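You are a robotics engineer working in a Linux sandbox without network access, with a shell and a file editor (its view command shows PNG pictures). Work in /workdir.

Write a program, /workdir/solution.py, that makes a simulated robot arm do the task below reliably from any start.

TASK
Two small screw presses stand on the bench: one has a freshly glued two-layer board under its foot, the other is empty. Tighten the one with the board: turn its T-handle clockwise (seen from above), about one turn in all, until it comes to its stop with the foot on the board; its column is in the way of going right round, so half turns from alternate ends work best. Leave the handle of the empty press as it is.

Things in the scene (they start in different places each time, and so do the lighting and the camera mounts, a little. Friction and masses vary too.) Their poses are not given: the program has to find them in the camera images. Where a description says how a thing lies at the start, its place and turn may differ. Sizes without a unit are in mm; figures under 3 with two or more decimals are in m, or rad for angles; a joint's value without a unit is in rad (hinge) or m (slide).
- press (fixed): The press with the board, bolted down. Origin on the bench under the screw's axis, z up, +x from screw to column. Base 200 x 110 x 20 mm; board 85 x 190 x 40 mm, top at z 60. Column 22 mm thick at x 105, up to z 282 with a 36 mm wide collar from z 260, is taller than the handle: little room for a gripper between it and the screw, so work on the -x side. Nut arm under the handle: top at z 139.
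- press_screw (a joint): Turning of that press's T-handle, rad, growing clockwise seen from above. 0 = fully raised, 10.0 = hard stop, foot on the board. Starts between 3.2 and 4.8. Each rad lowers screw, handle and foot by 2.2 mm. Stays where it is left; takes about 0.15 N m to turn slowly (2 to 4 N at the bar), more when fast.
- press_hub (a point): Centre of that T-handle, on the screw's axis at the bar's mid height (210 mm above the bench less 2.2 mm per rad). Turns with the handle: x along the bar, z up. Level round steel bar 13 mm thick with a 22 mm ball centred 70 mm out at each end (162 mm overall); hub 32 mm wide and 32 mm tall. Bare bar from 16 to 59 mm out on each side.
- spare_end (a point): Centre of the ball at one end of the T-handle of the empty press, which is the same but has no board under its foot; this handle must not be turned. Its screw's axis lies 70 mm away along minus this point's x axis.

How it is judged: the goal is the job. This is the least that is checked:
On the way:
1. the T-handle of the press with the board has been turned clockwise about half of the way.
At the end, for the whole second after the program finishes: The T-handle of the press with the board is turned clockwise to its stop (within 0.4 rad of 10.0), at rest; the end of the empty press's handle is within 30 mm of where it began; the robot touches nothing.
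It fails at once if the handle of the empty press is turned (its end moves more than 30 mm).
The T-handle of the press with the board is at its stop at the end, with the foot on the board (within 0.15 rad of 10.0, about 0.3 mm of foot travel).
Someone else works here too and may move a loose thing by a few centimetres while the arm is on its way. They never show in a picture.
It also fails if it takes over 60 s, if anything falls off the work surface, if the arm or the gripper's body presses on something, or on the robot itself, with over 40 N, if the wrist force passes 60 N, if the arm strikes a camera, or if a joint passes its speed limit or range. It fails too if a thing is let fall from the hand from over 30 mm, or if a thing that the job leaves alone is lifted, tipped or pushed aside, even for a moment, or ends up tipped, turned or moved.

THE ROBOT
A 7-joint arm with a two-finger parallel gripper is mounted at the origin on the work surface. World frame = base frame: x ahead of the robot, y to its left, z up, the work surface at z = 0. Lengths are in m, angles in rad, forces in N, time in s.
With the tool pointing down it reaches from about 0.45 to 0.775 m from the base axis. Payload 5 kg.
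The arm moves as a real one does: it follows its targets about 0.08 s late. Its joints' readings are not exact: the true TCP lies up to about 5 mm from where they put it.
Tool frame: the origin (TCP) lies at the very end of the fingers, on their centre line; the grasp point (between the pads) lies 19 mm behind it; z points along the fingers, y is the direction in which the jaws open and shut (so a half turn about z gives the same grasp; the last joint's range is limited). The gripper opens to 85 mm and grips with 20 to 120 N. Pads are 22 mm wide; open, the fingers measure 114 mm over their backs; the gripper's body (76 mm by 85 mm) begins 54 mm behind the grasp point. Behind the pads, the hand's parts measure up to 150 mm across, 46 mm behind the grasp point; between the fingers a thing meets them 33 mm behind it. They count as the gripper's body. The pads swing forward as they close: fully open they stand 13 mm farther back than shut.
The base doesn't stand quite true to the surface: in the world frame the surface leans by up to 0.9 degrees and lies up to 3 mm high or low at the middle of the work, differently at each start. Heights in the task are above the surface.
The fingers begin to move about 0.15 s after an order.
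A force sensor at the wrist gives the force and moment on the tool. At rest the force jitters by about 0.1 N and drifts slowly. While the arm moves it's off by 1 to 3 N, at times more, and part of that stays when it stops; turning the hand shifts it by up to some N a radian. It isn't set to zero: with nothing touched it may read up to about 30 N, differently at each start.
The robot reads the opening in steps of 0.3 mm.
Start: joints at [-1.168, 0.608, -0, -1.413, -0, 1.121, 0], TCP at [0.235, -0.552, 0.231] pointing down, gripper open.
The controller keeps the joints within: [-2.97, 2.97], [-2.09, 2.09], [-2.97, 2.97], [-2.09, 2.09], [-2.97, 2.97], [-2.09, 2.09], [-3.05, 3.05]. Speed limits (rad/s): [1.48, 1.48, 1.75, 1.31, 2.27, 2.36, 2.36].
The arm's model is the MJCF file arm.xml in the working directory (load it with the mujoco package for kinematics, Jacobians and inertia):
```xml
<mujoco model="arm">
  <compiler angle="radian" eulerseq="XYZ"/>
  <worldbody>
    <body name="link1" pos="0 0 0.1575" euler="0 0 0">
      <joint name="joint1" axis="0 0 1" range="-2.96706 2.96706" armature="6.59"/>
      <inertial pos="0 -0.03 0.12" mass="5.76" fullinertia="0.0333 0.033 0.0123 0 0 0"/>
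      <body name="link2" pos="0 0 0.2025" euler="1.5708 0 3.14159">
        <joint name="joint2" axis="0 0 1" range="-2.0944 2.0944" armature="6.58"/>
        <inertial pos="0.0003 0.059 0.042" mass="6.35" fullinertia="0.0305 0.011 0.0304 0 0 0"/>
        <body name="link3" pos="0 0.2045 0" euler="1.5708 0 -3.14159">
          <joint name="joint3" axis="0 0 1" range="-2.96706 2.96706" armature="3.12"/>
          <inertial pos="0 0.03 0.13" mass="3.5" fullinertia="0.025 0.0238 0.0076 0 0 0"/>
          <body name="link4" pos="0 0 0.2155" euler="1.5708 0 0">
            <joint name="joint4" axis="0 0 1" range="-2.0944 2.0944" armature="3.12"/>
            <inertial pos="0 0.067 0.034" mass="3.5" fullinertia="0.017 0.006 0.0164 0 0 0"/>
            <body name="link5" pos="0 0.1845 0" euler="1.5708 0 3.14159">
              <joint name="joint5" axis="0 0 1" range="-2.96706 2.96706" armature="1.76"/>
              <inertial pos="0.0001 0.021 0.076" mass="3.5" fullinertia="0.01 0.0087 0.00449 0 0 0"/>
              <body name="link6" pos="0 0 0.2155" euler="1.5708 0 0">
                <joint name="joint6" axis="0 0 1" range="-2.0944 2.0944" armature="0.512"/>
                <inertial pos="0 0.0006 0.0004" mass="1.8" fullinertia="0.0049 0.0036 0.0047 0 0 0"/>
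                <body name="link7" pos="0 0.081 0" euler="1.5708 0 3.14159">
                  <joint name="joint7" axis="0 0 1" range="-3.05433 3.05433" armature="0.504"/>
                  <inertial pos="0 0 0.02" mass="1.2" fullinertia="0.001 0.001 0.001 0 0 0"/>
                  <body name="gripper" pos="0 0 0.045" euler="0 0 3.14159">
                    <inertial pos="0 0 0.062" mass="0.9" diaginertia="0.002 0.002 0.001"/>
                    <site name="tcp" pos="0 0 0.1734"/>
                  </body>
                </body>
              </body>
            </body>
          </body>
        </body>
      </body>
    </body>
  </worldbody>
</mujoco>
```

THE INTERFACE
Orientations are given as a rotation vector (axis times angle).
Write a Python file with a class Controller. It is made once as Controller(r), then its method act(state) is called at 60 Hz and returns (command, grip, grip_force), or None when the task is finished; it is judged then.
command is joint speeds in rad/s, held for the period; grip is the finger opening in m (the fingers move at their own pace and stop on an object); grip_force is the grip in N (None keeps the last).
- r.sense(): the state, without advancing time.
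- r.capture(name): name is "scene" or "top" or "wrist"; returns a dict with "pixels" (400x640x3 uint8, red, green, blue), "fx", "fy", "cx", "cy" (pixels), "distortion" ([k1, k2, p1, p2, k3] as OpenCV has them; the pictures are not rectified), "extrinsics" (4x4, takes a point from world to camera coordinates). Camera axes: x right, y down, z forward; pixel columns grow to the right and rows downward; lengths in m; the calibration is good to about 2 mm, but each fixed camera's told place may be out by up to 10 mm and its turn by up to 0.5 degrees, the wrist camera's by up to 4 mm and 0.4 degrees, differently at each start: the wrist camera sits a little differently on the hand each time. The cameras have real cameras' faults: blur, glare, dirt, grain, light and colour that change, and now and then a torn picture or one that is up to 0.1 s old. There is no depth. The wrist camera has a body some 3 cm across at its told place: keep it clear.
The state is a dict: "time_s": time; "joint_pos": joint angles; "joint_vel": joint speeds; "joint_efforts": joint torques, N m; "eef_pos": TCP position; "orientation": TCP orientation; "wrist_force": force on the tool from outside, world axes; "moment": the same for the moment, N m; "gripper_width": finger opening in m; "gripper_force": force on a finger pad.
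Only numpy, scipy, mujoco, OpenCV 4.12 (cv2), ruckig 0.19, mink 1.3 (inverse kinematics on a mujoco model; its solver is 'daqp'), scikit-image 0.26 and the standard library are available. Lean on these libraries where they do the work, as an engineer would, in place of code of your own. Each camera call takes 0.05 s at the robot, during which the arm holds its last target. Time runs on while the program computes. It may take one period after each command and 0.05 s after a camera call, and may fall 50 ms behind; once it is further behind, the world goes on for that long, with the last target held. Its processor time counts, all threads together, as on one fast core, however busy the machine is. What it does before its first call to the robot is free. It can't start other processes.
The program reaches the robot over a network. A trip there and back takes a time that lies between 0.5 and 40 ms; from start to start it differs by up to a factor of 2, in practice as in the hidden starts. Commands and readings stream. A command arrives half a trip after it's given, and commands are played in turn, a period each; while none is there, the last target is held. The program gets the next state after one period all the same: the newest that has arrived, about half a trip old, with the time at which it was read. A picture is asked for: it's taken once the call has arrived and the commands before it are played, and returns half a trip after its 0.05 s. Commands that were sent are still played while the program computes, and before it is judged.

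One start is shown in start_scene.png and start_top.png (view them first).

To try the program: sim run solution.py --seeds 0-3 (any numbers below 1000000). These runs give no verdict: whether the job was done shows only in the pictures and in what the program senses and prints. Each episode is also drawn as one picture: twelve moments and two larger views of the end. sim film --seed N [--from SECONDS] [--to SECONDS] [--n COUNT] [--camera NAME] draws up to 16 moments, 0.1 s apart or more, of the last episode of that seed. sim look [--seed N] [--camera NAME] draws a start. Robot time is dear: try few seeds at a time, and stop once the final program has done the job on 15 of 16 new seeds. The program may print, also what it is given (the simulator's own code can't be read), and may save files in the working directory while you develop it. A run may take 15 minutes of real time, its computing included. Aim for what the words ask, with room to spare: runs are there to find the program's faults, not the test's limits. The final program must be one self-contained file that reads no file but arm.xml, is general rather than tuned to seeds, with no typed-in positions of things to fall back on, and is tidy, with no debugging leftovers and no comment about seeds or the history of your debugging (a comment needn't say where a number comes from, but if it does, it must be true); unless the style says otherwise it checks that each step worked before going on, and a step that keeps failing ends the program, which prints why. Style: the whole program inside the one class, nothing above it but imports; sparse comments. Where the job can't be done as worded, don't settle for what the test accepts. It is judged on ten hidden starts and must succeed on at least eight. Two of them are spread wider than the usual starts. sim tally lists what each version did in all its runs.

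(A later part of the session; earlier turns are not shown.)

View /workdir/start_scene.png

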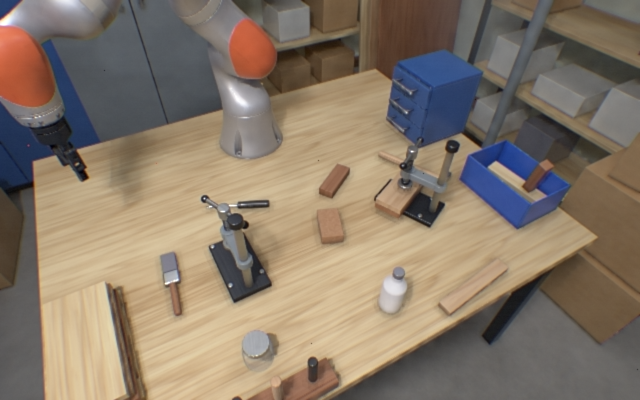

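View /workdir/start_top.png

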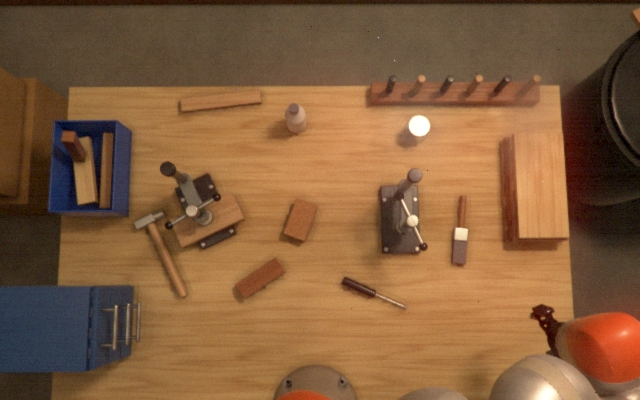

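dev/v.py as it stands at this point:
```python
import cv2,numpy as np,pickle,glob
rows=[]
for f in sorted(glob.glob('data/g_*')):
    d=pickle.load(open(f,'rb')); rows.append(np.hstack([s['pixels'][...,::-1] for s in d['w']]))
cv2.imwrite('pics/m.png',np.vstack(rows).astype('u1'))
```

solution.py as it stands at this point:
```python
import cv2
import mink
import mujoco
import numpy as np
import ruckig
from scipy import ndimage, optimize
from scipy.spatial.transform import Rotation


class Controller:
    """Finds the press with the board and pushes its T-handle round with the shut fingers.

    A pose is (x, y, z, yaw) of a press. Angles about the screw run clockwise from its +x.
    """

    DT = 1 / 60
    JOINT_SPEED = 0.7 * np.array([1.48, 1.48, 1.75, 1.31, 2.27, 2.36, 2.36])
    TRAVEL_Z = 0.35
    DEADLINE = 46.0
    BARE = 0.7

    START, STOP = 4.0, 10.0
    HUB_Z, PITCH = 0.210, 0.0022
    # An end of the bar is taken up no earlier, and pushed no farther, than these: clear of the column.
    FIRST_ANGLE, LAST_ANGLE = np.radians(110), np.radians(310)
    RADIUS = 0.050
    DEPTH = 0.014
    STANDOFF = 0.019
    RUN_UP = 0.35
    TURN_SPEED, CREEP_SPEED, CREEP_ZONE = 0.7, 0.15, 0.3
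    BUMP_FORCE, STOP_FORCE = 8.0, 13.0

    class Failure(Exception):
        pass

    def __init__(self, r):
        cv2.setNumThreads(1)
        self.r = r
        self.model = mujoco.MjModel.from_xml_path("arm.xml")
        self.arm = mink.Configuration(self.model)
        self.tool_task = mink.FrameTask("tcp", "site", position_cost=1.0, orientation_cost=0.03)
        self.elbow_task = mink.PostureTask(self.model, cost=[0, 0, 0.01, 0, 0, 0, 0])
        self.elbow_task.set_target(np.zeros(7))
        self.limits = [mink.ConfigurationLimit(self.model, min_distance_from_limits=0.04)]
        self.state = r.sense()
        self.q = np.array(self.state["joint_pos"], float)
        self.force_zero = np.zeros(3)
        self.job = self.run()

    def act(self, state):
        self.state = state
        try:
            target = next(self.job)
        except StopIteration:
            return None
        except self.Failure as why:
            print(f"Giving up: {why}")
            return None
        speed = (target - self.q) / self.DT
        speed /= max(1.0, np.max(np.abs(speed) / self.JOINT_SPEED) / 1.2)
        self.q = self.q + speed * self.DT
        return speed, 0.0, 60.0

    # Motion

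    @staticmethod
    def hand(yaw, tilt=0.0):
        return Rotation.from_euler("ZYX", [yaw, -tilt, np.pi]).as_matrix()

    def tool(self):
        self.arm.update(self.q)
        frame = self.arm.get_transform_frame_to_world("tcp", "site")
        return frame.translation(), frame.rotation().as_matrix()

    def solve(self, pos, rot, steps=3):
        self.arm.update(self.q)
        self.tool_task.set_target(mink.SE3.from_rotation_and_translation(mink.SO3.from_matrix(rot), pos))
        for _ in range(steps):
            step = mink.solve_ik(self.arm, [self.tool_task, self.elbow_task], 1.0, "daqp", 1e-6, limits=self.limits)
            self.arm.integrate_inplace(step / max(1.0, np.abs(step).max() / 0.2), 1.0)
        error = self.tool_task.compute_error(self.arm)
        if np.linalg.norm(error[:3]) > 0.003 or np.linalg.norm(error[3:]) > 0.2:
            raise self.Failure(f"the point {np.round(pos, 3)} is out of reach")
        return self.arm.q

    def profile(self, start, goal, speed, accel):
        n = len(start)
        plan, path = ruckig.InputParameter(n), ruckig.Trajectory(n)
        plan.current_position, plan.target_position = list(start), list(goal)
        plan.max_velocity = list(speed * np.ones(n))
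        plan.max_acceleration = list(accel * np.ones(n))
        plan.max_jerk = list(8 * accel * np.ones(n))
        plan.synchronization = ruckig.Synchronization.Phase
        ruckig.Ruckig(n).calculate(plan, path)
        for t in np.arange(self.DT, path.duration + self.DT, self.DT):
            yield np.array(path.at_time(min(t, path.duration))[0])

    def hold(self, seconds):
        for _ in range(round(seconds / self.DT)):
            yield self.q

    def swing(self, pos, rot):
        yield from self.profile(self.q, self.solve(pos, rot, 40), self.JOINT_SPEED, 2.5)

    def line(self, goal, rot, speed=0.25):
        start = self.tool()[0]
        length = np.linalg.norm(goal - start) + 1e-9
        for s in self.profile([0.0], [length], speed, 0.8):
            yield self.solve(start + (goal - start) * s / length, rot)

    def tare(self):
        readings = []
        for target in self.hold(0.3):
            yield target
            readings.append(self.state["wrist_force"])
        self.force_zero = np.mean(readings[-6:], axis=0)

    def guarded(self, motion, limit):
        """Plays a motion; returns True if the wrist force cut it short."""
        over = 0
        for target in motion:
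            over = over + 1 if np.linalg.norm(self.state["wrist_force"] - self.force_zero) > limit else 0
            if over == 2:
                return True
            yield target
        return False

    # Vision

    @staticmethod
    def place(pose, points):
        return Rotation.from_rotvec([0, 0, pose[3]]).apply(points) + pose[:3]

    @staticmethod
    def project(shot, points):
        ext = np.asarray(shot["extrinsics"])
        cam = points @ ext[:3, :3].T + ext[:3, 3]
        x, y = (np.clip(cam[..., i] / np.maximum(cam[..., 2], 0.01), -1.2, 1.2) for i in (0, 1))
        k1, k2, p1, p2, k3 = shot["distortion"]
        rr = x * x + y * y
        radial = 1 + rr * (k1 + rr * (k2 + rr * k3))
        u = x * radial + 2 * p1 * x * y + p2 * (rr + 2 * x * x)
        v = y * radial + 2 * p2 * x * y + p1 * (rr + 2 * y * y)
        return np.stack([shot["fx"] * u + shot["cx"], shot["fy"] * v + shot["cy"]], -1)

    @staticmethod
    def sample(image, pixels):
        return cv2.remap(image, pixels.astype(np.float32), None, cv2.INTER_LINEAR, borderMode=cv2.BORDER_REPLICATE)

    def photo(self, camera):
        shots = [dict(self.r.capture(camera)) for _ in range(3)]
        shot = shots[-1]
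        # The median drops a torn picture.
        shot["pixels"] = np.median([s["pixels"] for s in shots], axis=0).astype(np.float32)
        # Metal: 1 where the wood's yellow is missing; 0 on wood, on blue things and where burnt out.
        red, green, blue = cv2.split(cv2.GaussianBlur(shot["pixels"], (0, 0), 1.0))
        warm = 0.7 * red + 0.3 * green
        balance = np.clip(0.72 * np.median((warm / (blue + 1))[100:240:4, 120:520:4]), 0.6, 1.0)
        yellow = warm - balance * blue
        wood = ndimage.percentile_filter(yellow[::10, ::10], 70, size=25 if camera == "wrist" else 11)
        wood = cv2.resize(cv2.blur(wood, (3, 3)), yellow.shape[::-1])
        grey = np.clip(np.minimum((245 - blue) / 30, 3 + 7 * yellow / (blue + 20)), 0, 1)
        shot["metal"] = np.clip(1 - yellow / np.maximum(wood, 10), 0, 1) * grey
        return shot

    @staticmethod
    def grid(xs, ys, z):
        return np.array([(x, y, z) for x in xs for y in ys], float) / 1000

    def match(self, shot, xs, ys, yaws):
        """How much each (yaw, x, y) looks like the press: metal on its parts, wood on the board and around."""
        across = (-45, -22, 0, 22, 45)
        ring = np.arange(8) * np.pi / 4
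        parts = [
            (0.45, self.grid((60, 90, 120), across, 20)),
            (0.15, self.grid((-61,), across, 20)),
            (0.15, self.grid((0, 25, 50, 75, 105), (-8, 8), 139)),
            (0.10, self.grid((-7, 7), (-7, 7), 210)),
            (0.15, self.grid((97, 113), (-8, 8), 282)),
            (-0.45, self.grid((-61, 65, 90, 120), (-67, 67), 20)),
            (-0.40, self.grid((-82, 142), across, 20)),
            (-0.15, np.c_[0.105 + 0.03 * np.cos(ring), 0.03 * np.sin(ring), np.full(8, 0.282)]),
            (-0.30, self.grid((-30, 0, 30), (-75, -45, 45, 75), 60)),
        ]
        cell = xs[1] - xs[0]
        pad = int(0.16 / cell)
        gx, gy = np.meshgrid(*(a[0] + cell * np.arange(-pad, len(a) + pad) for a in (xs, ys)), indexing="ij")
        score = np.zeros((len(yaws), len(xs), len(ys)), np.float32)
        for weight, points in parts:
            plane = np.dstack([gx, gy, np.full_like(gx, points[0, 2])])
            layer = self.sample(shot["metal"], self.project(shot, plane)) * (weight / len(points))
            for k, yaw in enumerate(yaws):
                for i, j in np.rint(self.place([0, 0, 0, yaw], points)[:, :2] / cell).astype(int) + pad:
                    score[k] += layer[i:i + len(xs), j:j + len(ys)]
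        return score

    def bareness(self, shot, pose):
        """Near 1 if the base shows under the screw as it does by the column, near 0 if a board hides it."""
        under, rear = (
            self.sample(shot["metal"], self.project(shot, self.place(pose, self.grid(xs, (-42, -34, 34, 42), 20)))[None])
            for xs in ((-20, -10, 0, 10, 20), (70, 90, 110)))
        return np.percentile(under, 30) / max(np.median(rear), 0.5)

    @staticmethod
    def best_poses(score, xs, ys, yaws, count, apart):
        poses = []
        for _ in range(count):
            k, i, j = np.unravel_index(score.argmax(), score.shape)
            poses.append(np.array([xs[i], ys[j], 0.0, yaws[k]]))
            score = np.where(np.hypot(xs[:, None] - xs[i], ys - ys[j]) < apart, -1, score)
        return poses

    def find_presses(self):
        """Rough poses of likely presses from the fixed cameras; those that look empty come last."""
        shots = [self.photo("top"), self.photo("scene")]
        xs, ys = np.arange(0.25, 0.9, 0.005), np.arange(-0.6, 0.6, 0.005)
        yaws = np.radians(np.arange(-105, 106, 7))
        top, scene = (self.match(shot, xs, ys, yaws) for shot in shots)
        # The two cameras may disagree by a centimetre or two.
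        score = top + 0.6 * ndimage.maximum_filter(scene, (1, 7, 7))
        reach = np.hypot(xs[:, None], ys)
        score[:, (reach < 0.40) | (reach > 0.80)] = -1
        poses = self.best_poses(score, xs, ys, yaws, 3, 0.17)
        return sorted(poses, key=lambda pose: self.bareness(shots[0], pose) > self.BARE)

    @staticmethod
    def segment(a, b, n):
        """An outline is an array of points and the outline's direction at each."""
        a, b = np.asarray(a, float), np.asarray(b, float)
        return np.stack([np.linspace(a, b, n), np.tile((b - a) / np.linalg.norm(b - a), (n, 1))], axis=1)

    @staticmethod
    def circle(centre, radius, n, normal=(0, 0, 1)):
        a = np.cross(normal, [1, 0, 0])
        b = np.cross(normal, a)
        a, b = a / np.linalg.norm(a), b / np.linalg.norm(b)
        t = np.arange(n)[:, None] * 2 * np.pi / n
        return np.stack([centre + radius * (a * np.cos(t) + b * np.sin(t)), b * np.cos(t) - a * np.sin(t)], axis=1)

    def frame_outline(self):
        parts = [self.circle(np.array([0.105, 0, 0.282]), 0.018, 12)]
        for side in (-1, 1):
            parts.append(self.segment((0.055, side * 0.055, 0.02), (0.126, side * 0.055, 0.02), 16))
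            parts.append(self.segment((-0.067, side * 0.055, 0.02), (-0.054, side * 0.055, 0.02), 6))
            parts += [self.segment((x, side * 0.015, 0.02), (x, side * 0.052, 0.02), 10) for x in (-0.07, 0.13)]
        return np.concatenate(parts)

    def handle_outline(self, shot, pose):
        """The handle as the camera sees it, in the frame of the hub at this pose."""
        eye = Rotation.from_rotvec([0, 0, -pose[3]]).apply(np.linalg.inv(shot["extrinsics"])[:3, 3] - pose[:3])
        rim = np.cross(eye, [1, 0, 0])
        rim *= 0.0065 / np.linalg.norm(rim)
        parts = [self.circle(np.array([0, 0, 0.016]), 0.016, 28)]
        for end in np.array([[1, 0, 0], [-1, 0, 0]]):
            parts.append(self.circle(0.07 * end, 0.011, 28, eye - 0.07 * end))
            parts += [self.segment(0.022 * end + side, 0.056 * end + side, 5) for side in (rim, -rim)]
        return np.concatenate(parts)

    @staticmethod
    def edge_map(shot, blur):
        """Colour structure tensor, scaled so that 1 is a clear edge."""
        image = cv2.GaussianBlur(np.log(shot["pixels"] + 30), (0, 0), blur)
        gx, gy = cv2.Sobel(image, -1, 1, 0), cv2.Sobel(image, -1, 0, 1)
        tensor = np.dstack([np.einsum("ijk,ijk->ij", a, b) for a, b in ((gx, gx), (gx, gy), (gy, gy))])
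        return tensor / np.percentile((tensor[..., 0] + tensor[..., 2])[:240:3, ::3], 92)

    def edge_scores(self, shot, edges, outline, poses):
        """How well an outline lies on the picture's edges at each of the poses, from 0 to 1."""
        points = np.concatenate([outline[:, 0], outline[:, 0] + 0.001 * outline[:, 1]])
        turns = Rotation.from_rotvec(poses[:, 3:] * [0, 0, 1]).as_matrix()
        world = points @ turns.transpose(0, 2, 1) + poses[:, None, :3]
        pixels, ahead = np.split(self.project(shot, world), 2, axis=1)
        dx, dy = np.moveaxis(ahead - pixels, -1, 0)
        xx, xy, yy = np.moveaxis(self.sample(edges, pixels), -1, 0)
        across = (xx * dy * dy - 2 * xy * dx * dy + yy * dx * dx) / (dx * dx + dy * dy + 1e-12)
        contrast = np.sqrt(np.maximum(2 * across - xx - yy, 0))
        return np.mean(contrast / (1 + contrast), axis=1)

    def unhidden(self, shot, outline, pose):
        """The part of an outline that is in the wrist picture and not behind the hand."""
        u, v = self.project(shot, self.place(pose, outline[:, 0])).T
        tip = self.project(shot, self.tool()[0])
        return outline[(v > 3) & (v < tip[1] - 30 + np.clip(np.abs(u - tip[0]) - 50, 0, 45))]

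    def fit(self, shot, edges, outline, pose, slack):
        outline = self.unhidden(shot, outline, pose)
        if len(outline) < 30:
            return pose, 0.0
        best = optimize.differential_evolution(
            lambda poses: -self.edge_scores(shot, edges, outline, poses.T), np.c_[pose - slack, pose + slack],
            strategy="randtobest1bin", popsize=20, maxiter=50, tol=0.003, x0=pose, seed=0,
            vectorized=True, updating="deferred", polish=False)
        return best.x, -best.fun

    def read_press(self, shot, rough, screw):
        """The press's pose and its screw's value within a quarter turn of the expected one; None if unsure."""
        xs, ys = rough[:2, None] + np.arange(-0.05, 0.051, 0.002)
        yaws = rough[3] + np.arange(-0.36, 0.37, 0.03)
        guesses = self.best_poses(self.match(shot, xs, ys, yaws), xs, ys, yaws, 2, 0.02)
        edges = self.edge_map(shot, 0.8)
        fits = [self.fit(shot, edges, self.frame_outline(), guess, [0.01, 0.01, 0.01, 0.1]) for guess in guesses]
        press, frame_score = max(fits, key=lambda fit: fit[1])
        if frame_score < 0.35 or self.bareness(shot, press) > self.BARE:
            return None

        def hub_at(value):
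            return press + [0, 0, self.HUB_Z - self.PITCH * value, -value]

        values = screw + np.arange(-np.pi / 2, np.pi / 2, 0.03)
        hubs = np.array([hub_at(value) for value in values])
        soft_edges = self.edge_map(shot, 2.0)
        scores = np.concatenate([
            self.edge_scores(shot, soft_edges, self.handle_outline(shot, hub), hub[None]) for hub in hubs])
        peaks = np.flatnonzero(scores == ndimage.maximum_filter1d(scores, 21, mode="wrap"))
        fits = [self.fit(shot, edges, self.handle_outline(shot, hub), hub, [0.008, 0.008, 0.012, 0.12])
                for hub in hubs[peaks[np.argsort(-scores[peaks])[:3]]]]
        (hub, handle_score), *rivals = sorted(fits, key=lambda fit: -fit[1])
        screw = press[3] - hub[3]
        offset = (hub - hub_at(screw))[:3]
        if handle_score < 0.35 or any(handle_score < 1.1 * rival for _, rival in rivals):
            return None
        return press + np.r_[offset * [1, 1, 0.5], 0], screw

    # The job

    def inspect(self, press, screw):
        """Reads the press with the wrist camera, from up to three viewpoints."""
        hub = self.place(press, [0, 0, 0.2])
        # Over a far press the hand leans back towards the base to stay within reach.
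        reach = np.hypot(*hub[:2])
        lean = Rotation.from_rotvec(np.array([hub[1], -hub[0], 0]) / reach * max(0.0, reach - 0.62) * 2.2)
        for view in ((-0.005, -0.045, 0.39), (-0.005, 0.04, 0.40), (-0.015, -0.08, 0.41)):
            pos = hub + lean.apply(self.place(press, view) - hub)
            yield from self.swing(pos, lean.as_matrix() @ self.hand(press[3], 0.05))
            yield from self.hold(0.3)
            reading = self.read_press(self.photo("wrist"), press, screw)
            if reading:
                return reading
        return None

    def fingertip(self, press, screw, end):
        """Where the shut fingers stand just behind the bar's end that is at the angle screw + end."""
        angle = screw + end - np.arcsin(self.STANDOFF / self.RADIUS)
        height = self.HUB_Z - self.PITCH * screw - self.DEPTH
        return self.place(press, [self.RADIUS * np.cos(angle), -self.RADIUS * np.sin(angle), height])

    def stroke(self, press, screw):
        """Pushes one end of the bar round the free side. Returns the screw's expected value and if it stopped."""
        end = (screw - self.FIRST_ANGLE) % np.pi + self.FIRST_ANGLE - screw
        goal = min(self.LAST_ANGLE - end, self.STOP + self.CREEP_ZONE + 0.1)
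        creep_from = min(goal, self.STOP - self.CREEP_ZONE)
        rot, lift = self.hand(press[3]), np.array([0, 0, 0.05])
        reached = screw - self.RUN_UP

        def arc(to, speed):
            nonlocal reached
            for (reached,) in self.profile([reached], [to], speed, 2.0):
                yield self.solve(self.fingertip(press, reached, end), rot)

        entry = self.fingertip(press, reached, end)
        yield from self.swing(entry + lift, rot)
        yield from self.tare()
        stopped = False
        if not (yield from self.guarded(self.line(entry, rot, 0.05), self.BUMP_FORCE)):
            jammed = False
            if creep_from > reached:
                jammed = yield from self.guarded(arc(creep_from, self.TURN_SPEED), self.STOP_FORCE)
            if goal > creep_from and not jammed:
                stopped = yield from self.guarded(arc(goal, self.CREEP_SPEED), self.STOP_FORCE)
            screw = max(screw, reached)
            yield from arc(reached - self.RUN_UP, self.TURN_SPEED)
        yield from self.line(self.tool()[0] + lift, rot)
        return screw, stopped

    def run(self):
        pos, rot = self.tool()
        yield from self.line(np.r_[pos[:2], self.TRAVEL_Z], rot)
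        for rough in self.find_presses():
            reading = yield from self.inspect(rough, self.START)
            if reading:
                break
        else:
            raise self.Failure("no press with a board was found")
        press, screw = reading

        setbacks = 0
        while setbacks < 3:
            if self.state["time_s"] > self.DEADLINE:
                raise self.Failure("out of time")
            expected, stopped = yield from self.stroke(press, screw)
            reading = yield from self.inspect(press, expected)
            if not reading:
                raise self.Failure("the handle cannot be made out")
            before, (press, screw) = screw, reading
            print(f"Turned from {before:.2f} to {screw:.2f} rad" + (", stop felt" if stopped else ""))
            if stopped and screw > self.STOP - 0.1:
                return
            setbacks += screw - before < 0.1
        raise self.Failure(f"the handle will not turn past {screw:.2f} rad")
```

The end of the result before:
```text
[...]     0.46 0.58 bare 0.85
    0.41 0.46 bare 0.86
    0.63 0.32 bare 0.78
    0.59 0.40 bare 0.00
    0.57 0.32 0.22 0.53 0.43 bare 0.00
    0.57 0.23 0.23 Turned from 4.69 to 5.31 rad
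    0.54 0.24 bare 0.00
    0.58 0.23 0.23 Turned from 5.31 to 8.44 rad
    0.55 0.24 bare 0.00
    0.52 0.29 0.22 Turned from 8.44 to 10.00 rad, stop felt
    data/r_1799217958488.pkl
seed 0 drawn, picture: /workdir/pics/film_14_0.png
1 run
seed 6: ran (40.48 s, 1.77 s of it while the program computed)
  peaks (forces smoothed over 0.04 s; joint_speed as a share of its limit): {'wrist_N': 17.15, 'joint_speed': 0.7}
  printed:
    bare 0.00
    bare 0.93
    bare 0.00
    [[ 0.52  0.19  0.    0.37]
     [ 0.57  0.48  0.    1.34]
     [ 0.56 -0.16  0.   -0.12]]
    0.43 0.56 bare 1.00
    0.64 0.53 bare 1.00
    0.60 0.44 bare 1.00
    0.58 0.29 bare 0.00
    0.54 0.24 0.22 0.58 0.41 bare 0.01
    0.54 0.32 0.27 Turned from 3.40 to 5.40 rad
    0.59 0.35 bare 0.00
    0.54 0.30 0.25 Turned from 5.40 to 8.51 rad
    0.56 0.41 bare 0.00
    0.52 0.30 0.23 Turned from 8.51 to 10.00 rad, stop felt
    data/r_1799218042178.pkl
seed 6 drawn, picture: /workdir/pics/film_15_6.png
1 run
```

```bash
cd /workdir; sed -i 's/BARE = 0.7/BARE = 0.55/; s/handle_score < 0.35 or any(handle_score < 1.1 \*/handle_score < 0.28 or any(handle_score < 1.25 */' solution.py
python - <<'E'
s=open('solution.py').read()
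s=s.replace("A pose is (x, y, z, yaw) of a press. Angles about the screw run clockwise from its +x.","A pose is (x, y, z, yaw). Angles about the screw run clockwise from the press's +x,\n    along which the bar lies when the screw's value is 0.")
s=s.replace('''    RADIUS = 0.050
    DEPTH = 0.014
    STANDOFF = 0.019
''','''    # The pushing fingertip: out from the screw, below the bar's centre line, and behind it.
    RADIUS, DEPTH, STANDOFF = 0.050, 0.014, 0.019
''')
s=s.replace('''        under, rear = (
            self.sample(shot["metal"], self.project(shot, self.place(pose, self.grid(xs, (-42, -34, 34, 42), 20)))[None])
            for xs in ((-20, -10, 0, 10, 20), (70, 90, 110)))
''','''        patches = (self.grid(xs, (-42, -34, 34, 42), 20) for xs in ((-20, -10, 0, 10, 20), (70, 90, 110)))
        under, rear = (self.sample(shot["metal"], self.project(shot, self.place(pose, p))[None]) for p in patches)
''')
open('solution.py','w').write(s)
E
cat solution.py; sim run solution.py --seeds 100-103
```

```text
import cv2
import mink
import mujoco
import numpy as np
import ruckig
from scipy import ndimage, optimize
from scipy.spatial.transform import Rotation


class Controller:
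    """Finds the press with the board and pushes its T-handle round with the shut fingers.

    A pose is (x, y, z, yaw). Angles about the screw run clockwise from the press's +x,
    along which the bar lies when the screw's value is 0.
    """

    DT = 1 / 60
    JOINT_SPEED = 0.7 * np.array([1.48, 1.48, 1.75, 1.31, 2.27, 2.36, 2.36])
    TRAVEL_Z = 0.35
    DEADLINE = 46.0
    BARE = 0.55

    START, STOP = 4.0, 10.0
    HUB_Z, PITCH = 0.210, 0.0022
    # An end of the bar is taken up no earlier, and pushed no farther, than these: clear of the column.
    FIRST_ANGLE, LAST_ANGLE = np.radians(110), np.radians(310)
    # The pushing fingertip: out from the screw, below the bar's centre line, and behind it.
    RADIUS, DEPTH, STANDOFF = 0.050, 0.014, 0.019
    RUN_UP = 0.35
    TURN_SPEED, CREEP_SPEED, CREEP_ZONE = 0.7, 0.15, 0.3
    BUMP_FORCE, STOP_FORCE = 8.0, 13.0

    class Failure(Exception):
        pass

    def __init__(self, r):
        cv2.setNumThreads(1)
        self.r = r
        self.model = mujoco.MjModel.from_xml_path("arm.xml")
        self.arm = mink.Configuration(self.model)
        self.tool_task = mink.FrameTask("tcp", "site", position_cost=1.0, orientation_cost=0.03)
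        self.elbow_task = mink.PostureTask(self.model, cost=[0, 0, 0.01, 0, 0, 0, 0])
        self.elbow_task.set_target(np.zeros(7))
        self.limits = [mink.ConfigurationLimit(self.model, min_distance_from_limits=0.04)]
        self.state = r.sense()
        self.q = np.array(self.state["joint_pos"], float)
        self.force_zero = np.zeros(3)
        self.job = self.run()

    def act(self, state):
        self.state = state
        try:
            target = next(self.job)
        except StopIteration:
            return None
        except self.Failure as why:
            print(f"Giving up: {why}")
            return None
        speed = (target - self.q) / self.DT
        speed /= max(1.0, np.max(np.abs(speed) / self.JOINT_SPEED) / 1.2)
        self.q = self.q + speed * self.DT
        return speed, 0.0, 60.0

    # Motion

    @staticmethod
    def hand(yaw, tilt=0.0):
        return Rotation.from_euler("ZYX", [yaw, -tilt, np.pi]).as_matrix()

    def tool(self):
        self.arm.update(self.q)
        frame = self.arm.get_transform_frame_to_world("tcp", "site")
        return frame.translation(), frame.rotation().as_matrix()

    def solve(self, pos, rot, steps=3):
        self.arm.update(self.q)
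        self.tool_task.set_target(mink.SE3.from_rotation_and_translation(mink.SO3.from_matrix(rot), pos))
        for _ in range(steps):
            step = mink.solve_ik(self.arm, [self.tool_task, self.elbow_task], 1.0, "daqp", 1e-6, limits=self.limits)
            self.arm.integrate_inplace(step / max(1.0, np.abs(step).max() / 0.2), 1.0)
        error = self.tool_task.compute_error(self.arm)
        if np.linalg.norm(error[:3]) > 0.003 or np.linalg.norm(error[3:]) > 0.2:
            raise self.Failure(f"the point {np.round(pos, 3)} is out of reach")
        return self.arm.q

    def profile(self, start, goal, speed, accel):
        n = len(start)
        plan, path = ruckig.InputParameter(n), ruckig.Trajectory(n)
        plan.current_position, plan.target_position = list(start), list(goal)
        plan.max_velocity = list(speed * np.ones(n))
        plan.max_acceleration = list(accel * np.ones(n))
        plan.max_jerk = list(8 * accel * np.ones(n))
        plan.synchronization = ruckig.Synchronization.Phase
        ruckig.Ruckig(n).calculate(plan, path)
        for t in np.arange(self.DT, path.duration + self.DT, self.DT):
            yield np.array(path.at_time(min(t, path.duration))[0])

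    def hold(self, seconds):
        for _ in range(round(seconds / self.DT)):
            yield self.q

    def swing(self, pos, rot):
        yield from self.profile(self.q, self.solve(pos, rot, 40), self.JOINT_SPEED, 2.5)

    def line(self, goal, rot, speed=0.25):
        start = self.tool()[0]
        length = np.linalg.norm(goal - start) + 1e-9
        for s in self.profile([0.0], [length], speed, 0.8):
            yield self.solve(start + (goal - start) * s / length, rot)

    def tare(self):
        readings = []
        for target in self.hold(0.3):
            yield target
            readings.append(self.state["wrist_force"])
        self.force_zero = np.mean(readings[-6:], axis=0)

    def guarded(self, motion, limit):
        """Plays a motion; returns True if the wrist force cut it short."""
        over = 0
        for target in motion:
            over = over + 1 if np.linalg.norm(self.state["wrist_force"] - self.force_zero) > limit else 0
            if over == 2:
                return True
            yield target
        return False

    # Vision

    @staticmethod
    def place(pose, points):
        return Rotation.from_rotvec([0, 0, pose[3]]).apply(points) + pose[:3]

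    @staticmethod
    def project(shot, points):
        ext = np.asarray(shot["extrinsics"])
        cam = points @ ext[:3, :3].T + ext[:3, 3]
        x, y = (np.clip(cam[..., i] / np.maximum(cam[..., 2], 0.01), -1.2, 1.2) for i in (0, 1))
        k1, k2, p1, p2, k3 = shot["distortion"]
        rr = x * x + y * y
        radial = 1 + rr * (k1 + rr * (k2 + rr * k3))
        u = x * radial + 2 * p1 * x * y + p2 * (rr + 2 * x * x)
        v = y * radial + 2 * p2 * x * y + p1 * (rr + 2 * y * y)
        return np.stack([shot["fx"] * u + shot["cx"], shot["fy"] * v + shot["cy"]], -1)

    @staticmethod
    def sample(image, pixels):
        return cv2.remap(image, pixels.astype(np.float32), None, cv2.INTER_LINEAR, borderMode=cv2.BORDER_REPLICATE)

    def photo(self, camera):
        shots = [dict(self.r.capture(camera)) for _ in range(3)]
        shot = shots[-1]
        # The median drops a torn picture.
        shot["pixels"] = np.median([s["pixels"] for s in shots], axis=0).astype(np.float32)
        # Metal: 1 where the wood's yellow is missing; 0 on wood, on blue things and where burnt out.
        red, green, blue = cv2.split(cv2.GaussianBlur(shot["pixels"], (0, 0), 1.0))
        warm = 0.7 * red + 0.3 * green
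        balance = np.clip(0.72 * np.median((warm / (blue + 1))[100:240:4, 120:520:4]), 0.6, 1.0)
        yellow = warm - balance * blue
        wood = ndimage.percentile_filter(yellow[::10, ::10], 70, size=25 if camera == "wrist" else 11)
        wood = cv2.resize(cv2.blur(wood, (3, 3)), yellow.shape[::-1])
        grey = np.clip(np.minimum((245 - blue) / 30, 3 + 7 * yellow / (blue + 20)), 0, 1)
        shot["metal"] = np.clip(1 - yellow / np.maximum(wood, 10), 0, 1) * grey
        return shot

    @staticmethod
    def grid(xs, ys, z):
        return np.array([(x, y, z) for x in xs for y in ys], float) / 1000

    def match(self, shot, xs, ys, yaws):
        """How much each (yaw, x, y) looks like the press: metal on its parts, wood on the board and around."""
        across = (-45, -22, 0, 22, 45)
        ring = np.arange(8) * np.pi / 4
        parts = [
            (0.45, self.grid((60, 90, 120), across, 20)),
            (0.15, self.grid((-61,), across, 20)),
            (0.15, self.grid((0, 25, 50, 75, 105), (-8, 8), 139)),
            (0.10, self.grid((-7, 7), (-7, 7), 210)),
            (0.15, self.grid((97, 113), (-8, 8), 282)),
            (-0.45, self.grid((-61, 65, 90, 120), (-67, 67), 20)),
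            (-0.40, self.grid((-82, 142), across, 20)),
            (-0.15, np.c_[0.105 + 0.03 * np.cos(ring), 0.03 * np.sin(ring), np.full(8, 0.282)]),
            (-0.30, self.grid((-30, 0, 30), (-75, -45, 45, 75), 60)),
        ]
        cell = xs[1] - xs[0]
        pad = int(0.16 / cell)
        gx, gy = np.meshgrid(*(a[0] + cell * np.arange(-pad, len(a) + pad) for a in (xs, ys)), indexing="ij")
        score = np.zeros((len(yaws), len(xs), len(ys)), np.float32)
        for weight, points in parts:
            plane = np.dstack([gx, gy, np.full_like(gx, points[0, 2])])
            layer = self.sample(shot["metal"], self.project(shot, plane)) * (weight / len(points))
            for k, yaw in enumerate(yaws):
                for i, j in np.rint(self.place([0, 0, 0, yaw], points)[:, :2] / cell).astype(int) + pad:
                    score[k] += layer[i:i + len(xs), j:j + len(ys)]
        return score

    def bareness(self, shot, pose):
        """Near 1 if the base shows under the screw as it does by the column, near 0 if a board hides it."""
        patches = (self.grid(xs, (-42, -34, 34, 42), 20) for xs in ((-20, -10, 0, 10, 20), (70, 90, 110)))
        under, rear = (self.sample(shot["metal"], self.project(shot, self.place(pose, p))[None]) for p in patches)
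        return np.percentile(under, 30) / max(np.median(rear), 0.5)

    @staticmethod
    def best_poses(score, xs, ys, yaws, count, apart):
        poses = []
        for _ in range(count):
            k, i, j = np.unravel_index(score.argmax(), score.shape)
            poses.append(np.array([xs[i], ys[j], 0.0, yaws[k]]))
            score = np.where(np.hypot(xs[:, None] - xs[i], ys - ys[j]) < apart, -1, score)
        return poses

    def find_presses(self):
        """Rough poses of likely presses from the fixed cameras; those that look empty come last."""
        shots = [self.photo("top"), self.photo("scene")]
        xs, ys = np.arange(0.25, 0.9, 0.005), np.arange(-0.6, 0.6, 0.005)
        yaws = np.radians(np.arange(-105, 106, 7))
        top, scene = (self.match(shot, xs, ys, yaws) for shot in shots)
        # The two cameras may disagree by a centimetre or two.
        score = top + 0.6 * ndimage.maximum_filter(scene, (1, 7, 7))
        reach = np.hypot(xs[:, None], ys)
        score[:, (reach < 0.40) | (reach > 0.80)] = -1
        poses = self.best_poses(score, xs, ys, yaws, 3, 0.17)
        return sorted(poses, key=lambda pose: self.bareness(shots[0], pose) > self.BARE)

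    @staticmethod
    def segment(a, b, n):
        """An outline is an array of points and the outline's direction at each."""
        a, b = np.asarray(a, float), np.asarray(b, float)
        return np.stack([np.linspace(a, b, n), np.tile((b - a) / np.linalg.norm(b - a), (n, 1))], axis=1)

    @staticmethod
    def circle(centre, radius, n, normal=(0, 0, 1)):
        a = np.cross(normal, [1, 0, 0])
        b = np.cross(normal, a)
        a, b = a / np.linalg.norm(a), b / np.linalg.norm(b)
        t = np.arange(n)[:, None] * 2 * np.pi / n
        return np.stack([centre + radius * (a * np.cos(t) + b * np.sin(t)), b * np.cos(t) - a * np.sin(t)], axis=1)

    def frame_outline(self):
        parts = [self.circle(np.array([0.105, 0, 0.282]), 0.018, 12)]
        for side in (-1, 1):
            parts.append(self.segment((0.055, side * 0.055, 0.02), (0.126, side * 0.055, 0.02), 16))
            parts.append(self.segment((-0.067, side * 0.055, 0.02), (-0.054, side * 0.055, 0.02), 6))
            parts += [self.segment((x, side * 0.015, 0.02), (x, side * 0.052, 0.02), 10) for x in (-0.07, 0.13)]
        return np.concatenate(parts)

    def handle_outline(self, shot, pose):
        """The handle as the camera sees it, in the frame of the hub at this pose."""
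        eye = Rotation.from_rotvec([0, 0, -pose[3]]).apply(np.linalg.inv(shot["extrinsics"])[:3, 3] - pose[:3])
        rim = np.cross(eye, [1, 0, 0])
        rim *= 0.0065 / np.linalg.norm(rim)
        parts = [self.circle(np.array([0, 0, 0.016]), 0.016, 28)]
        for end in np.array([[1, 0, 0], [-1, 0, 0]]):
            parts.append(self.circle(0.07 * end, 0.011, 28, eye - 0.07 * end))
            parts += [self.segment(0.022 * end + side, 0.056 * end + side, 5) for side in (rim, -rim)]
        return np.concatenate(parts)

    @staticmethod
    def edge_map(shot, blur):
        """Colour structure tensor, scaled so that 1 is a clear edge."""
        image = cv2.GaussianBlur(np.log(shot["pixels"] + 30), (0, 0), blur)
        gx, gy = cv2.Sobel(image, -1, 1, 0), cv2.Sobel(image, -1, 0, 1)
        tensor = np.dstack([np.einsum("ijk,ijk->ij", a, b) for a, b in ((gx, gx), (gx, gy), (gy, gy))])
        return tensor / np.percentile((tensor[..., 0] + tensor[..., 2])[:240:3, ::3], 92)

    def edge_scores(self, shot, edges, outline, poses):
        """How well an outline lies on the picture's edges at each of the poses, from 0 to 1."""
        points = np.concatenate([outline[:, 0], outline[:, 0] + 0.001 * outline[:, 1]])
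        turns = Rotation.from_rotvec(poses[:, 3:] * [0, 0, 1]).as_matrix()
        world = points @ turns.transpose(0, 2, 1) + poses[:, None, :3]
        pixels, ahead = np.split(self.project(shot, world), 2, axis=1)
        dx, dy = np.moveaxis(ahead - pixels, -1, 0)
        xx, xy, yy = np.moveaxis(self.sample(edges, pixels), -1, 0)
        across = (xx * dy * dy - 2 * xy * dx * dy + yy * dx * dx) / (dx * dx + dy * dy + 1e-12)
        contrast = np.sqrt(np.maximum(2 * across - xx - yy, 0))
        return np.mean(contrast / (1 + contrast), axis=1)

    def unhidden(self, shot, outline, pose):
        """The part of an outline that is in the wrist picture and not behind the hand."""
        u, v = self.project(shot, self.place(pose, outline[:, 0])).T
        tip = self.project(shot, self.tool()[0])
        return outline[(v > 3) & (v < tip[1] - 30 + np.clip(np.abs(u - tip[0]) - 50, 0, 45))]

    def fit(self, shot, edges, outline, pose, slack):
        outline = self.unhidden(shot, outline, pose)
        if len(outline) < 30:
            return pose, 0.0
        best = optimize.differential_evolution(
            lambda poses: -self.edge_scores(shot, edges, outline, poses.T), np.c_[pose - slack, pose + slack],
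            strategy="randtobest1bin", popsize=20, maxiter=50, tol=0.003, x0=pose, seed=0,
            vectorized=True, updating="deferred", polish=False)
        return best.x, -best.fun

    def read_press(self, shot, rough, screw):
        """The press's pose and its screw's value within a quarter turn of the expected one; None if unsure."""
        xs, ys = rough[:2, None] + np.arange(-0.05, 0.051, 0.002)
        yaws = rough[3] + np.arange(-0.36, 0.37, 0.03)
        guesses = self.best_poses(self.match(shot, xs, ys, yaws), xs, ys, yaws, 2, 0.02)
        edges = self.edge_map(shot, 0.8)
        fits = [self.fit(shot, edges, self.frame_outline(), guess, [0.01, 0.01, 0.01, 0.1]) for guess in guesses]
        press, frame_score = max(fits, key=lambda fit: fit[1])
        if frame_score < 0.35 or self.bareness(shot, press) > self.BARE:
            return None

        def hub_at(value):
            return press + [0, 0, self.HUB_Z - self.PITCH * value, -value]

        values = screw + np.arange(-np.pi / 2, np.pi / 2, 0.03)
        hubs = np.array([hub_at(value) for value in values])
        soft_edges = self.edge_map(shot, 2.0)
        scores = np.concatenate([
            self.edge_scores(shot, soft_edges, self.handle_outline(shot, hub), hub[None]) for hub in hubs])
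        peaks = np.flatnonzero(scores == ndimage.maximum_filter1d(scores, 21, mode="wrap"))
        fits = [self.fit(shot, edges, self.handle_outline(shot, hub), hub, [0.008, 0.008, 0.012, 0.12])
                for hub in hubs[peaks[np.argsort(-scores[peaks])[:3]]]]
        (hub, handle_score), *rivals = sorted(fits, key=lambda fit: -fit[1])
        screw = press[3] - hub[3]
        offset = (hub - hub_at(screw))[:3]
        if handle_score < 0.28 or any(handle_score < 1.25 * rival for _, rival in rivals):
            return None
        return press + np.r_[offset * [1, 1, 0.5], 0], screw

    # The job

    def inspect(self, press, screw):
        """Reads the press with the wrist camera, from up to three viewpoints."""
        hub = self.place(press, [0, 0, 0.2])
        # Over a far press the hand leans back towards the base to stay within reach.
        reach = np.hypot(*hub[:2])
        lean = Rotation.from_rotvec(np.array([hub[1], -hub[0], 0]) / reach * max(0.0, reach - 0.62) * 2.2)
        for view in ((-0.005, -0.045, 0.39), (-0.005, 0.04, 0.40), (-0.015, -0.08, 0.41)):
            pos = hub + lean.apply(self.place(press, view) - hub)
            yield from self.swing(pos, lean.as_matrix() @ self.hand(press[3], 0.05))
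            yield from self.hold(0.3)
            reading = self.read_press(self.photo("wrist"), press, screw)
            if reading:
                return reading
        return None

    def fingertip(self, press, screw, end):
        """Where the shut fingers stand just behind the bar's end that is at the angle screw + end."""
        angle = screw + end - np.arcsin(self.STANDOFF / self.RADIUS)
        height = self.HUB_Z - self.PITCH * screw - self.DEPTH
        return self.place(press, [self.RADIUS * np.cos(angle), -self.RADIUS * np.sin(angle), height])

    def stroke(self, press, screw):
        """Pushes one end of the bar round the free side. Returns the screw's expected value and if it stopped."""
        end = (screw - self.FIRST_ANGLE) % np.pi + self.FIRST_ANGLE - screw
        goal = min(self.LAST_ANGLE - end, self.STOP + self.CREEP_ZONE + 0.1)
        creep_from = min(goal, self.STOP - self.CREEP_ZONE)
        rot, lift = self.hand(press[3]), np.array([0, 0, 0.05])
        reached = screw - self.RUN_UP

        def arc(to, speed):
            nonlocal reached
            for (reached,) in self.profile([reached], [to], speed, 2.0):
                yield self.solve(self.fingertip(press, reached, end), rot)

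        entry = self.fingertip(press, reached, end)
        yield from self.swing(entry + lift, rot)
        yield from self.tare()
        stopped = False
        if not (yield from self.guarded(self.line(entry, rot, 0.05), self.BUMP_FORCE)):
            jammed = False
            if creep_from > reached:
                jammed = yield from self.guarded(arc(creep_from, self.TURN_SPEED), self.STOP_FORCE)
            if goal > creep_from and not jammed:
                stopped = yield from self.guarded(arc(goal, self.CREEP_SPEED), self.STOP_FORCE)
            screw = max(screw, reached)
            yield from arc(reached - self.RUN_UP, self.TURN_SPEED)
        yield from self.line(self.tool()[0] + lift, rot)
        return screw, stopped

    def run(self):
        pos, rot = self.tool()
        yield from self.line(np.r_[pos[:2], self.TRAVEL_Z], rot)
        for rough in self.find_presses():
            reading = yield from self.inspect(rough, self.START)
            if reading:
                break
        else:
            raise self.Failure("no press with a board was found")
        press, screw = reading

        setbacks = 0
        while setbacks < 3:
            if self.state["time_s"] > self.DEADLINE:
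                raise self.Failure("out of time")
            expected, stopped = yield from self.stroke(press, screw)
            reading = yield from self.inspect(press, expected)
            if not reading:
                raise self.Failure("the handle cannot be made out")
            before, (press, screw) = screw, reading
            print(f"Turned from {before:.2f} to {screw:.2f} rad" + (", stop felt" if stopped else ""))
            if stopped and screw > self.STOP - 0.1:
                return
            setbacks += screw - before < 0.1
        raise self.Failure(f"the handle will not turn past {screw:.2f} rad")
seed 100: ran (36.23 s, 1.44 s of it while the program computed)
  peaks (forces smoothed over 0.04 s; joint_speed as a share of its limit): {'wrist_N': 17.22, 'joint_speed': 0.7}
  printed:
    Turned from 3.50 to 5.34 rad
    Turned from 5.34 to 8.47 rad
    Turned from 8.47 to 9.99 rad, stop felt
seed 101: ran (36.13 s, 1.27 s of it while the program computed)
  peaks (forces smoothed over 0.04 s; joint_speed as a share of its limit): {'wrist_N': 17.1, 'joint_speed': 0.7}
  printed:
    Turned from 3.57 to 5.32 rad
    Turned from 5.32 to 8.47 rad
    Turned from 8.47 to 10.00 rad, stop felt
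seed 102: ran (36.27 s, 1.45 s of it while the program computed)
  peaks (forces smoothed over 0.04 s; joint_speed as a share of its limit): {'wrist_N': 18.04, 'joint_speed': 0.7}
  printed:
    Turned from 3.58 to 5.42 rad
    Turned from 5.42 to 8.55 rad
    Turned from 8.55 to 9.99 rad, stop felt
seed 103: ran (34.88 s, 1.27 s of it while the program computed)
  peaks (forces smoothed over 0.04 s; joint_speed as a share of its limit): {'wrist_N': 16.84, 'joint_speed': 0.7}
  printed:
    Turned from 3.90 to 5.40 rad
    Turned from 5.40 to 8.55 rad
    Turned from 8.55 to 10.01 rad, stop felt
seed 100 drawn, picture: /workdir/pics/film_19_100.png
seed 101 drawn, picture: /workdir/pics/film_19_101.png
seed 102 drawn, picture: /workdir/pics/film_19_102.png
seed 103 drawn, picture: /workdir/pics/film_19_103.png
4 run
```

```bash
cd /workdir; for s in 104-107 108-111 112-115; do sim run solution.py --seeds $s | grep -v -e drawn -e printed; done; sim tally
python - <<'E'
import cv2,glob,numpy as np
ims=[]
for s in range(100,116):
    im=cv2.imread(glob.glob(f'pics/film_*_{s}.png')[0]); h=im.shape[0]
    top0=im[:225,:300]; end=im[450:675,900:]; w=cv2.resize(im[675:,:600],(300,225),interpolation=cv2.INTER_AREA)
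    cv2.putText(w,str(s),(5,215),0,.7,(0,255,0),2)
    ims.append(np.hstack([cv2.resize(top0[60:190,90:240],(260,225),interpolation=cv2.INTER_CUBIC),cv2.resize(end[60:190,90:240],(260,225),interpolation=cv2.INTER_CUBIC),w]))
cv2.imwrite('pics/m.png',np.vstack([np.hstack(ims[i:i+2]) for i in range(0,16,2)]))
E
```

View /workdir/pics/m.png

```text
seed 104: ran (34.71 s, 1.35 s of it while the program computed)
  peaks (forces smoothed over 0.04 s; joint_speed as a share of its limit): {'wrist_N': 17.9, 'joint_speed': 0.7}
    Turned from 4.51 to 5.32 rad
    Turned from 5.32 to 8.48 rad
    Turned from 8.48 to 9.99 rad, stop felt
seed 105: ran (36.39 s, 1.32 s of it while the program computed)
  peaks (forces smoothed over 0.04 s; joint_speed as a share of its limit): {'wrist_N': 17.3, 'joint_speed': 0.7}
    Turned from 3.67 to 5.45 rad
    Turned from 5.45 to 8.58 rad
    Turned from 8.58 to 9.99 rad, stop felt
seed 106: ran (34.89 s, 1.18 s of it while the program computed)
  peaks (forces smoothed over 0.04 s; joint_speed as a share of its limit): {'wrist_N': 16.5, 'joint_speed': 0.7}
    Turned from 3.28 to 5.39 rad
    Turned from 5.39 to 8.54 rad
    Turned from 8.54 to 10.00 rad, stop felt
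seed 107: ran (34.89 s, 1.36 s of it while the program computed)
  peaks (forces smoothed over 0.04 s; joint_speed as a share of its limit): {'wrist_N': 17.75, 'joint_speed': 0.7}
    Turned from 4.50 to 5.42 rad
    Turned from 5.42 to 8.53 rad
    Turned from 8.53 to 10.00 rad, stop felt
4 run
seed 108: ran (35.53 s, 1.32 s of it while the program computed)
  peaks (forces smoothed over 0.04 s; joint_speed as a share of its limit): {'wrist_N': 17.89, 'joint_speed': 0.7}
    Turned from 4.19 to 5.33 rad
    Turned from 5.33 to 8.46 rad
    Turned from 8.46 to 10.00 rad, stop felt
seed 109: ran (33.62 s, 1.16 s of it while the program computed)
  peaks (forces smoothed over 0.04 s; joint_speed as a share of its limit): {'wrist_N': 17.28, 'joint_speed': 0.69}
    Turned from 4.81 to 5.50 rad
    Turned from 5.50 to 8.63 rad
    Turned from 8.63 to 10.01 rad, stop felt
seed 110: ran (35.18 s, 1.38 s of it while the program computed)
  peaks (forces smoothed over 0.04 s; joint_speed as a share of its limit): {'wrist_N': 17.65, 'joint_speed': 0.7}
    Turned from 3.92 to 5.36 rad
    Turned from 5.36 to 8.49 rad
    Turned from 8.49 to 10.00 rad, stop felt
seed 111: ran (36.48 s, 1.25 s of it while the program computed)
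  peaks (forces smoothed over 0.04 s; joint_speed as a share of its limit): {'wrist_N': 17.98, 'joint_speed': 0.7}
    Turned from 3.52 to 5.36 rad
    Turned from 5.36 to 8.51 rad
    Turned from 8.51 to 10.01 rad, stop felt
4 run
seed 112: ran (35.69 s, 1.23 s of it while the program computed)
  peaks (forces smoothed over 0.04 s; joint_speed as a share of its limit): {'wrist_N': 18.22, 'joint_speed': 0.7}
    Turned from 4.36 to 5.40 rad
    Turned from 5.40 to 8.55 rad
    Turned from 8.55 to 10.00 rad, stop felt
seed 113: ran (35.13 s, 1.52 s of it while the program computed)
  peaks (forces smoothed over 0.04 s; joint_speed as a share of its limit): {'wrist_N': 17.93, 'joint_speed': 0.7}
    Turned from 4.34 to 5.49 rad
    Turned from 5.49 to 8.64 rad
    Turned from 8.64 to 10.00 rad, stop felt
seed 114: ran (36.37 s, 1.25 s of it while the program computed)
  peaks (forces smoothed over 0.04 s; joint_speed as a share of its limit): {'wrist_N': 17.26, 'joint_speed': 0.69}
    Turned from 3.38 to 5.37 rad
    Turned from 5.37 to 8.52 rad
    Turned from 8.52 to 10.04 rad, stop felt
seed 115: ran (35.12 s, 1.4 s of it while the program computed)
  peaks (forces smoothed over 0.04 s; joint_speed as a share of its limit): {'wrist_N': 18.07, 'joint_speed': 0.64}
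    Turned from 3.92 to 5.45 rad
    Turned from 5.45 to 8.58 rad
    Turned from 8.58 to 10.03 rad, stop felt
4 run
version 1, dev/cap.py: 2 runs, on seeds 0-1; peak wrist force 0 N, highest fall 0 mm, largest shift of a thing to be left alone 0 mm
version 2, dev/g.py: 4 runs, on seeds 0-3; peak wrist force 3 N, highest fall 0 mm, largest shift of a thing to be left alone 0 mm
version 3, dev/run.py: 2 runs, on seeds 0-1; peak wrist force 17 N, highest fall 0 mm, largest shift of a thing to be left alone 0 mm
version 4, dev/run.py: 5 runs, on seeds 3-4,8-9,11; peak wrist force 17 N, highest fall 0 mm, largest shift of a thing to be left alone 0 mm
version 5, dev/run2.py: 2 runs, on seeds 0,6; peak wrist force 18 N, highest fall 0 mm, largest shift of a thing to be left alone 0 mm
version 6, solution.py as it stands: 16 runs, on seeds 100-115; peak wrist force 18 N, highest fall 0 mm, largest shift of a thing to be left alone 0 mm
```

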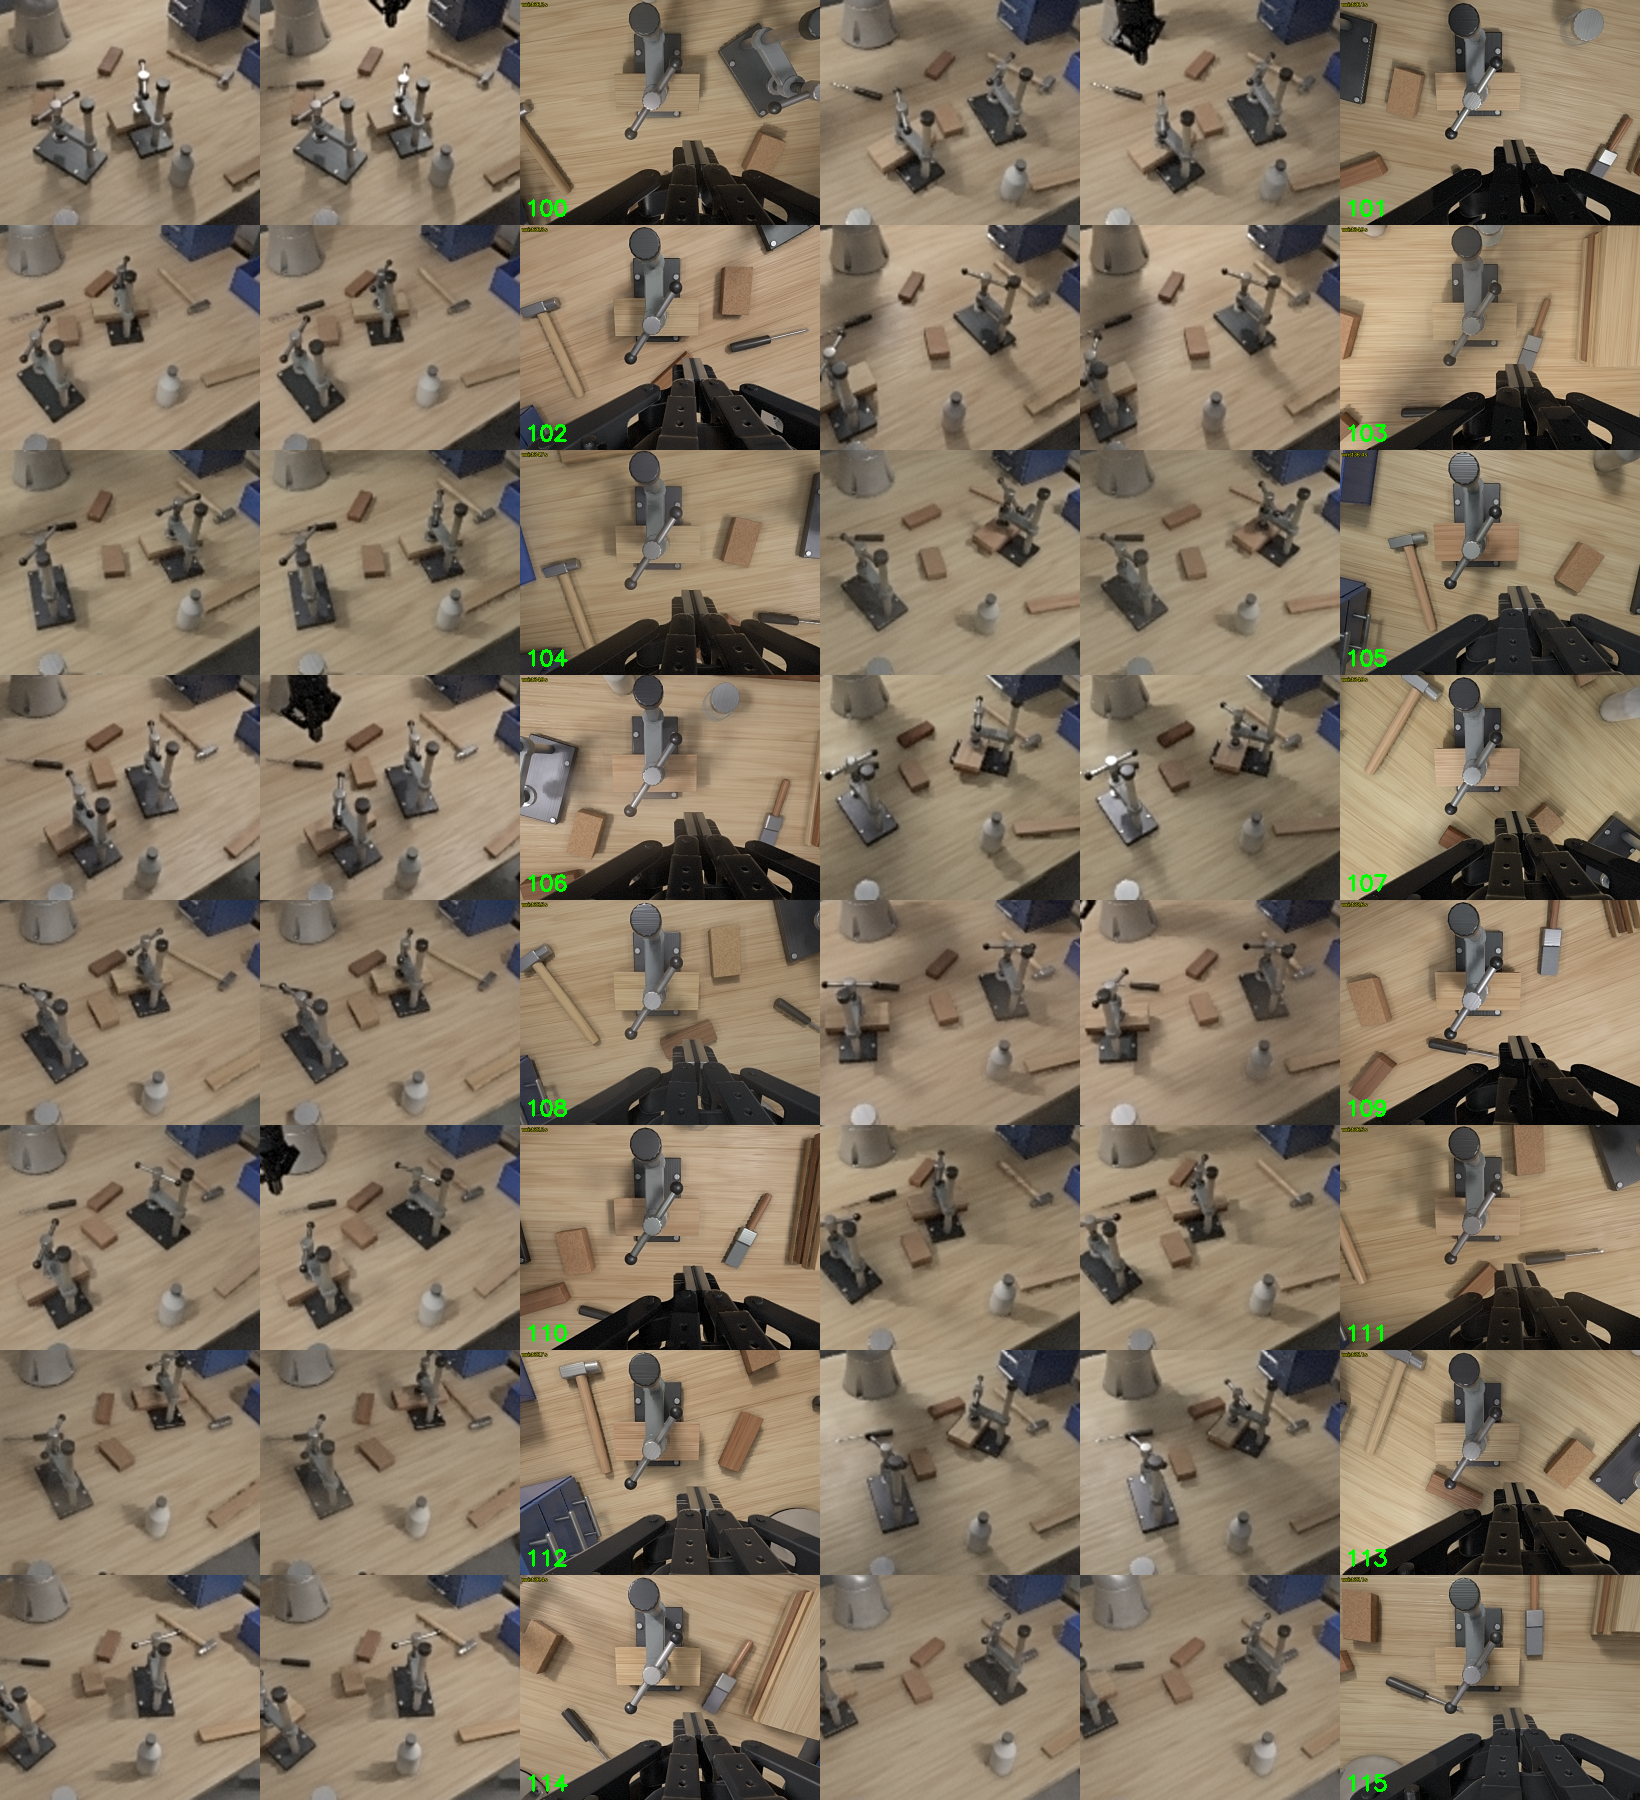

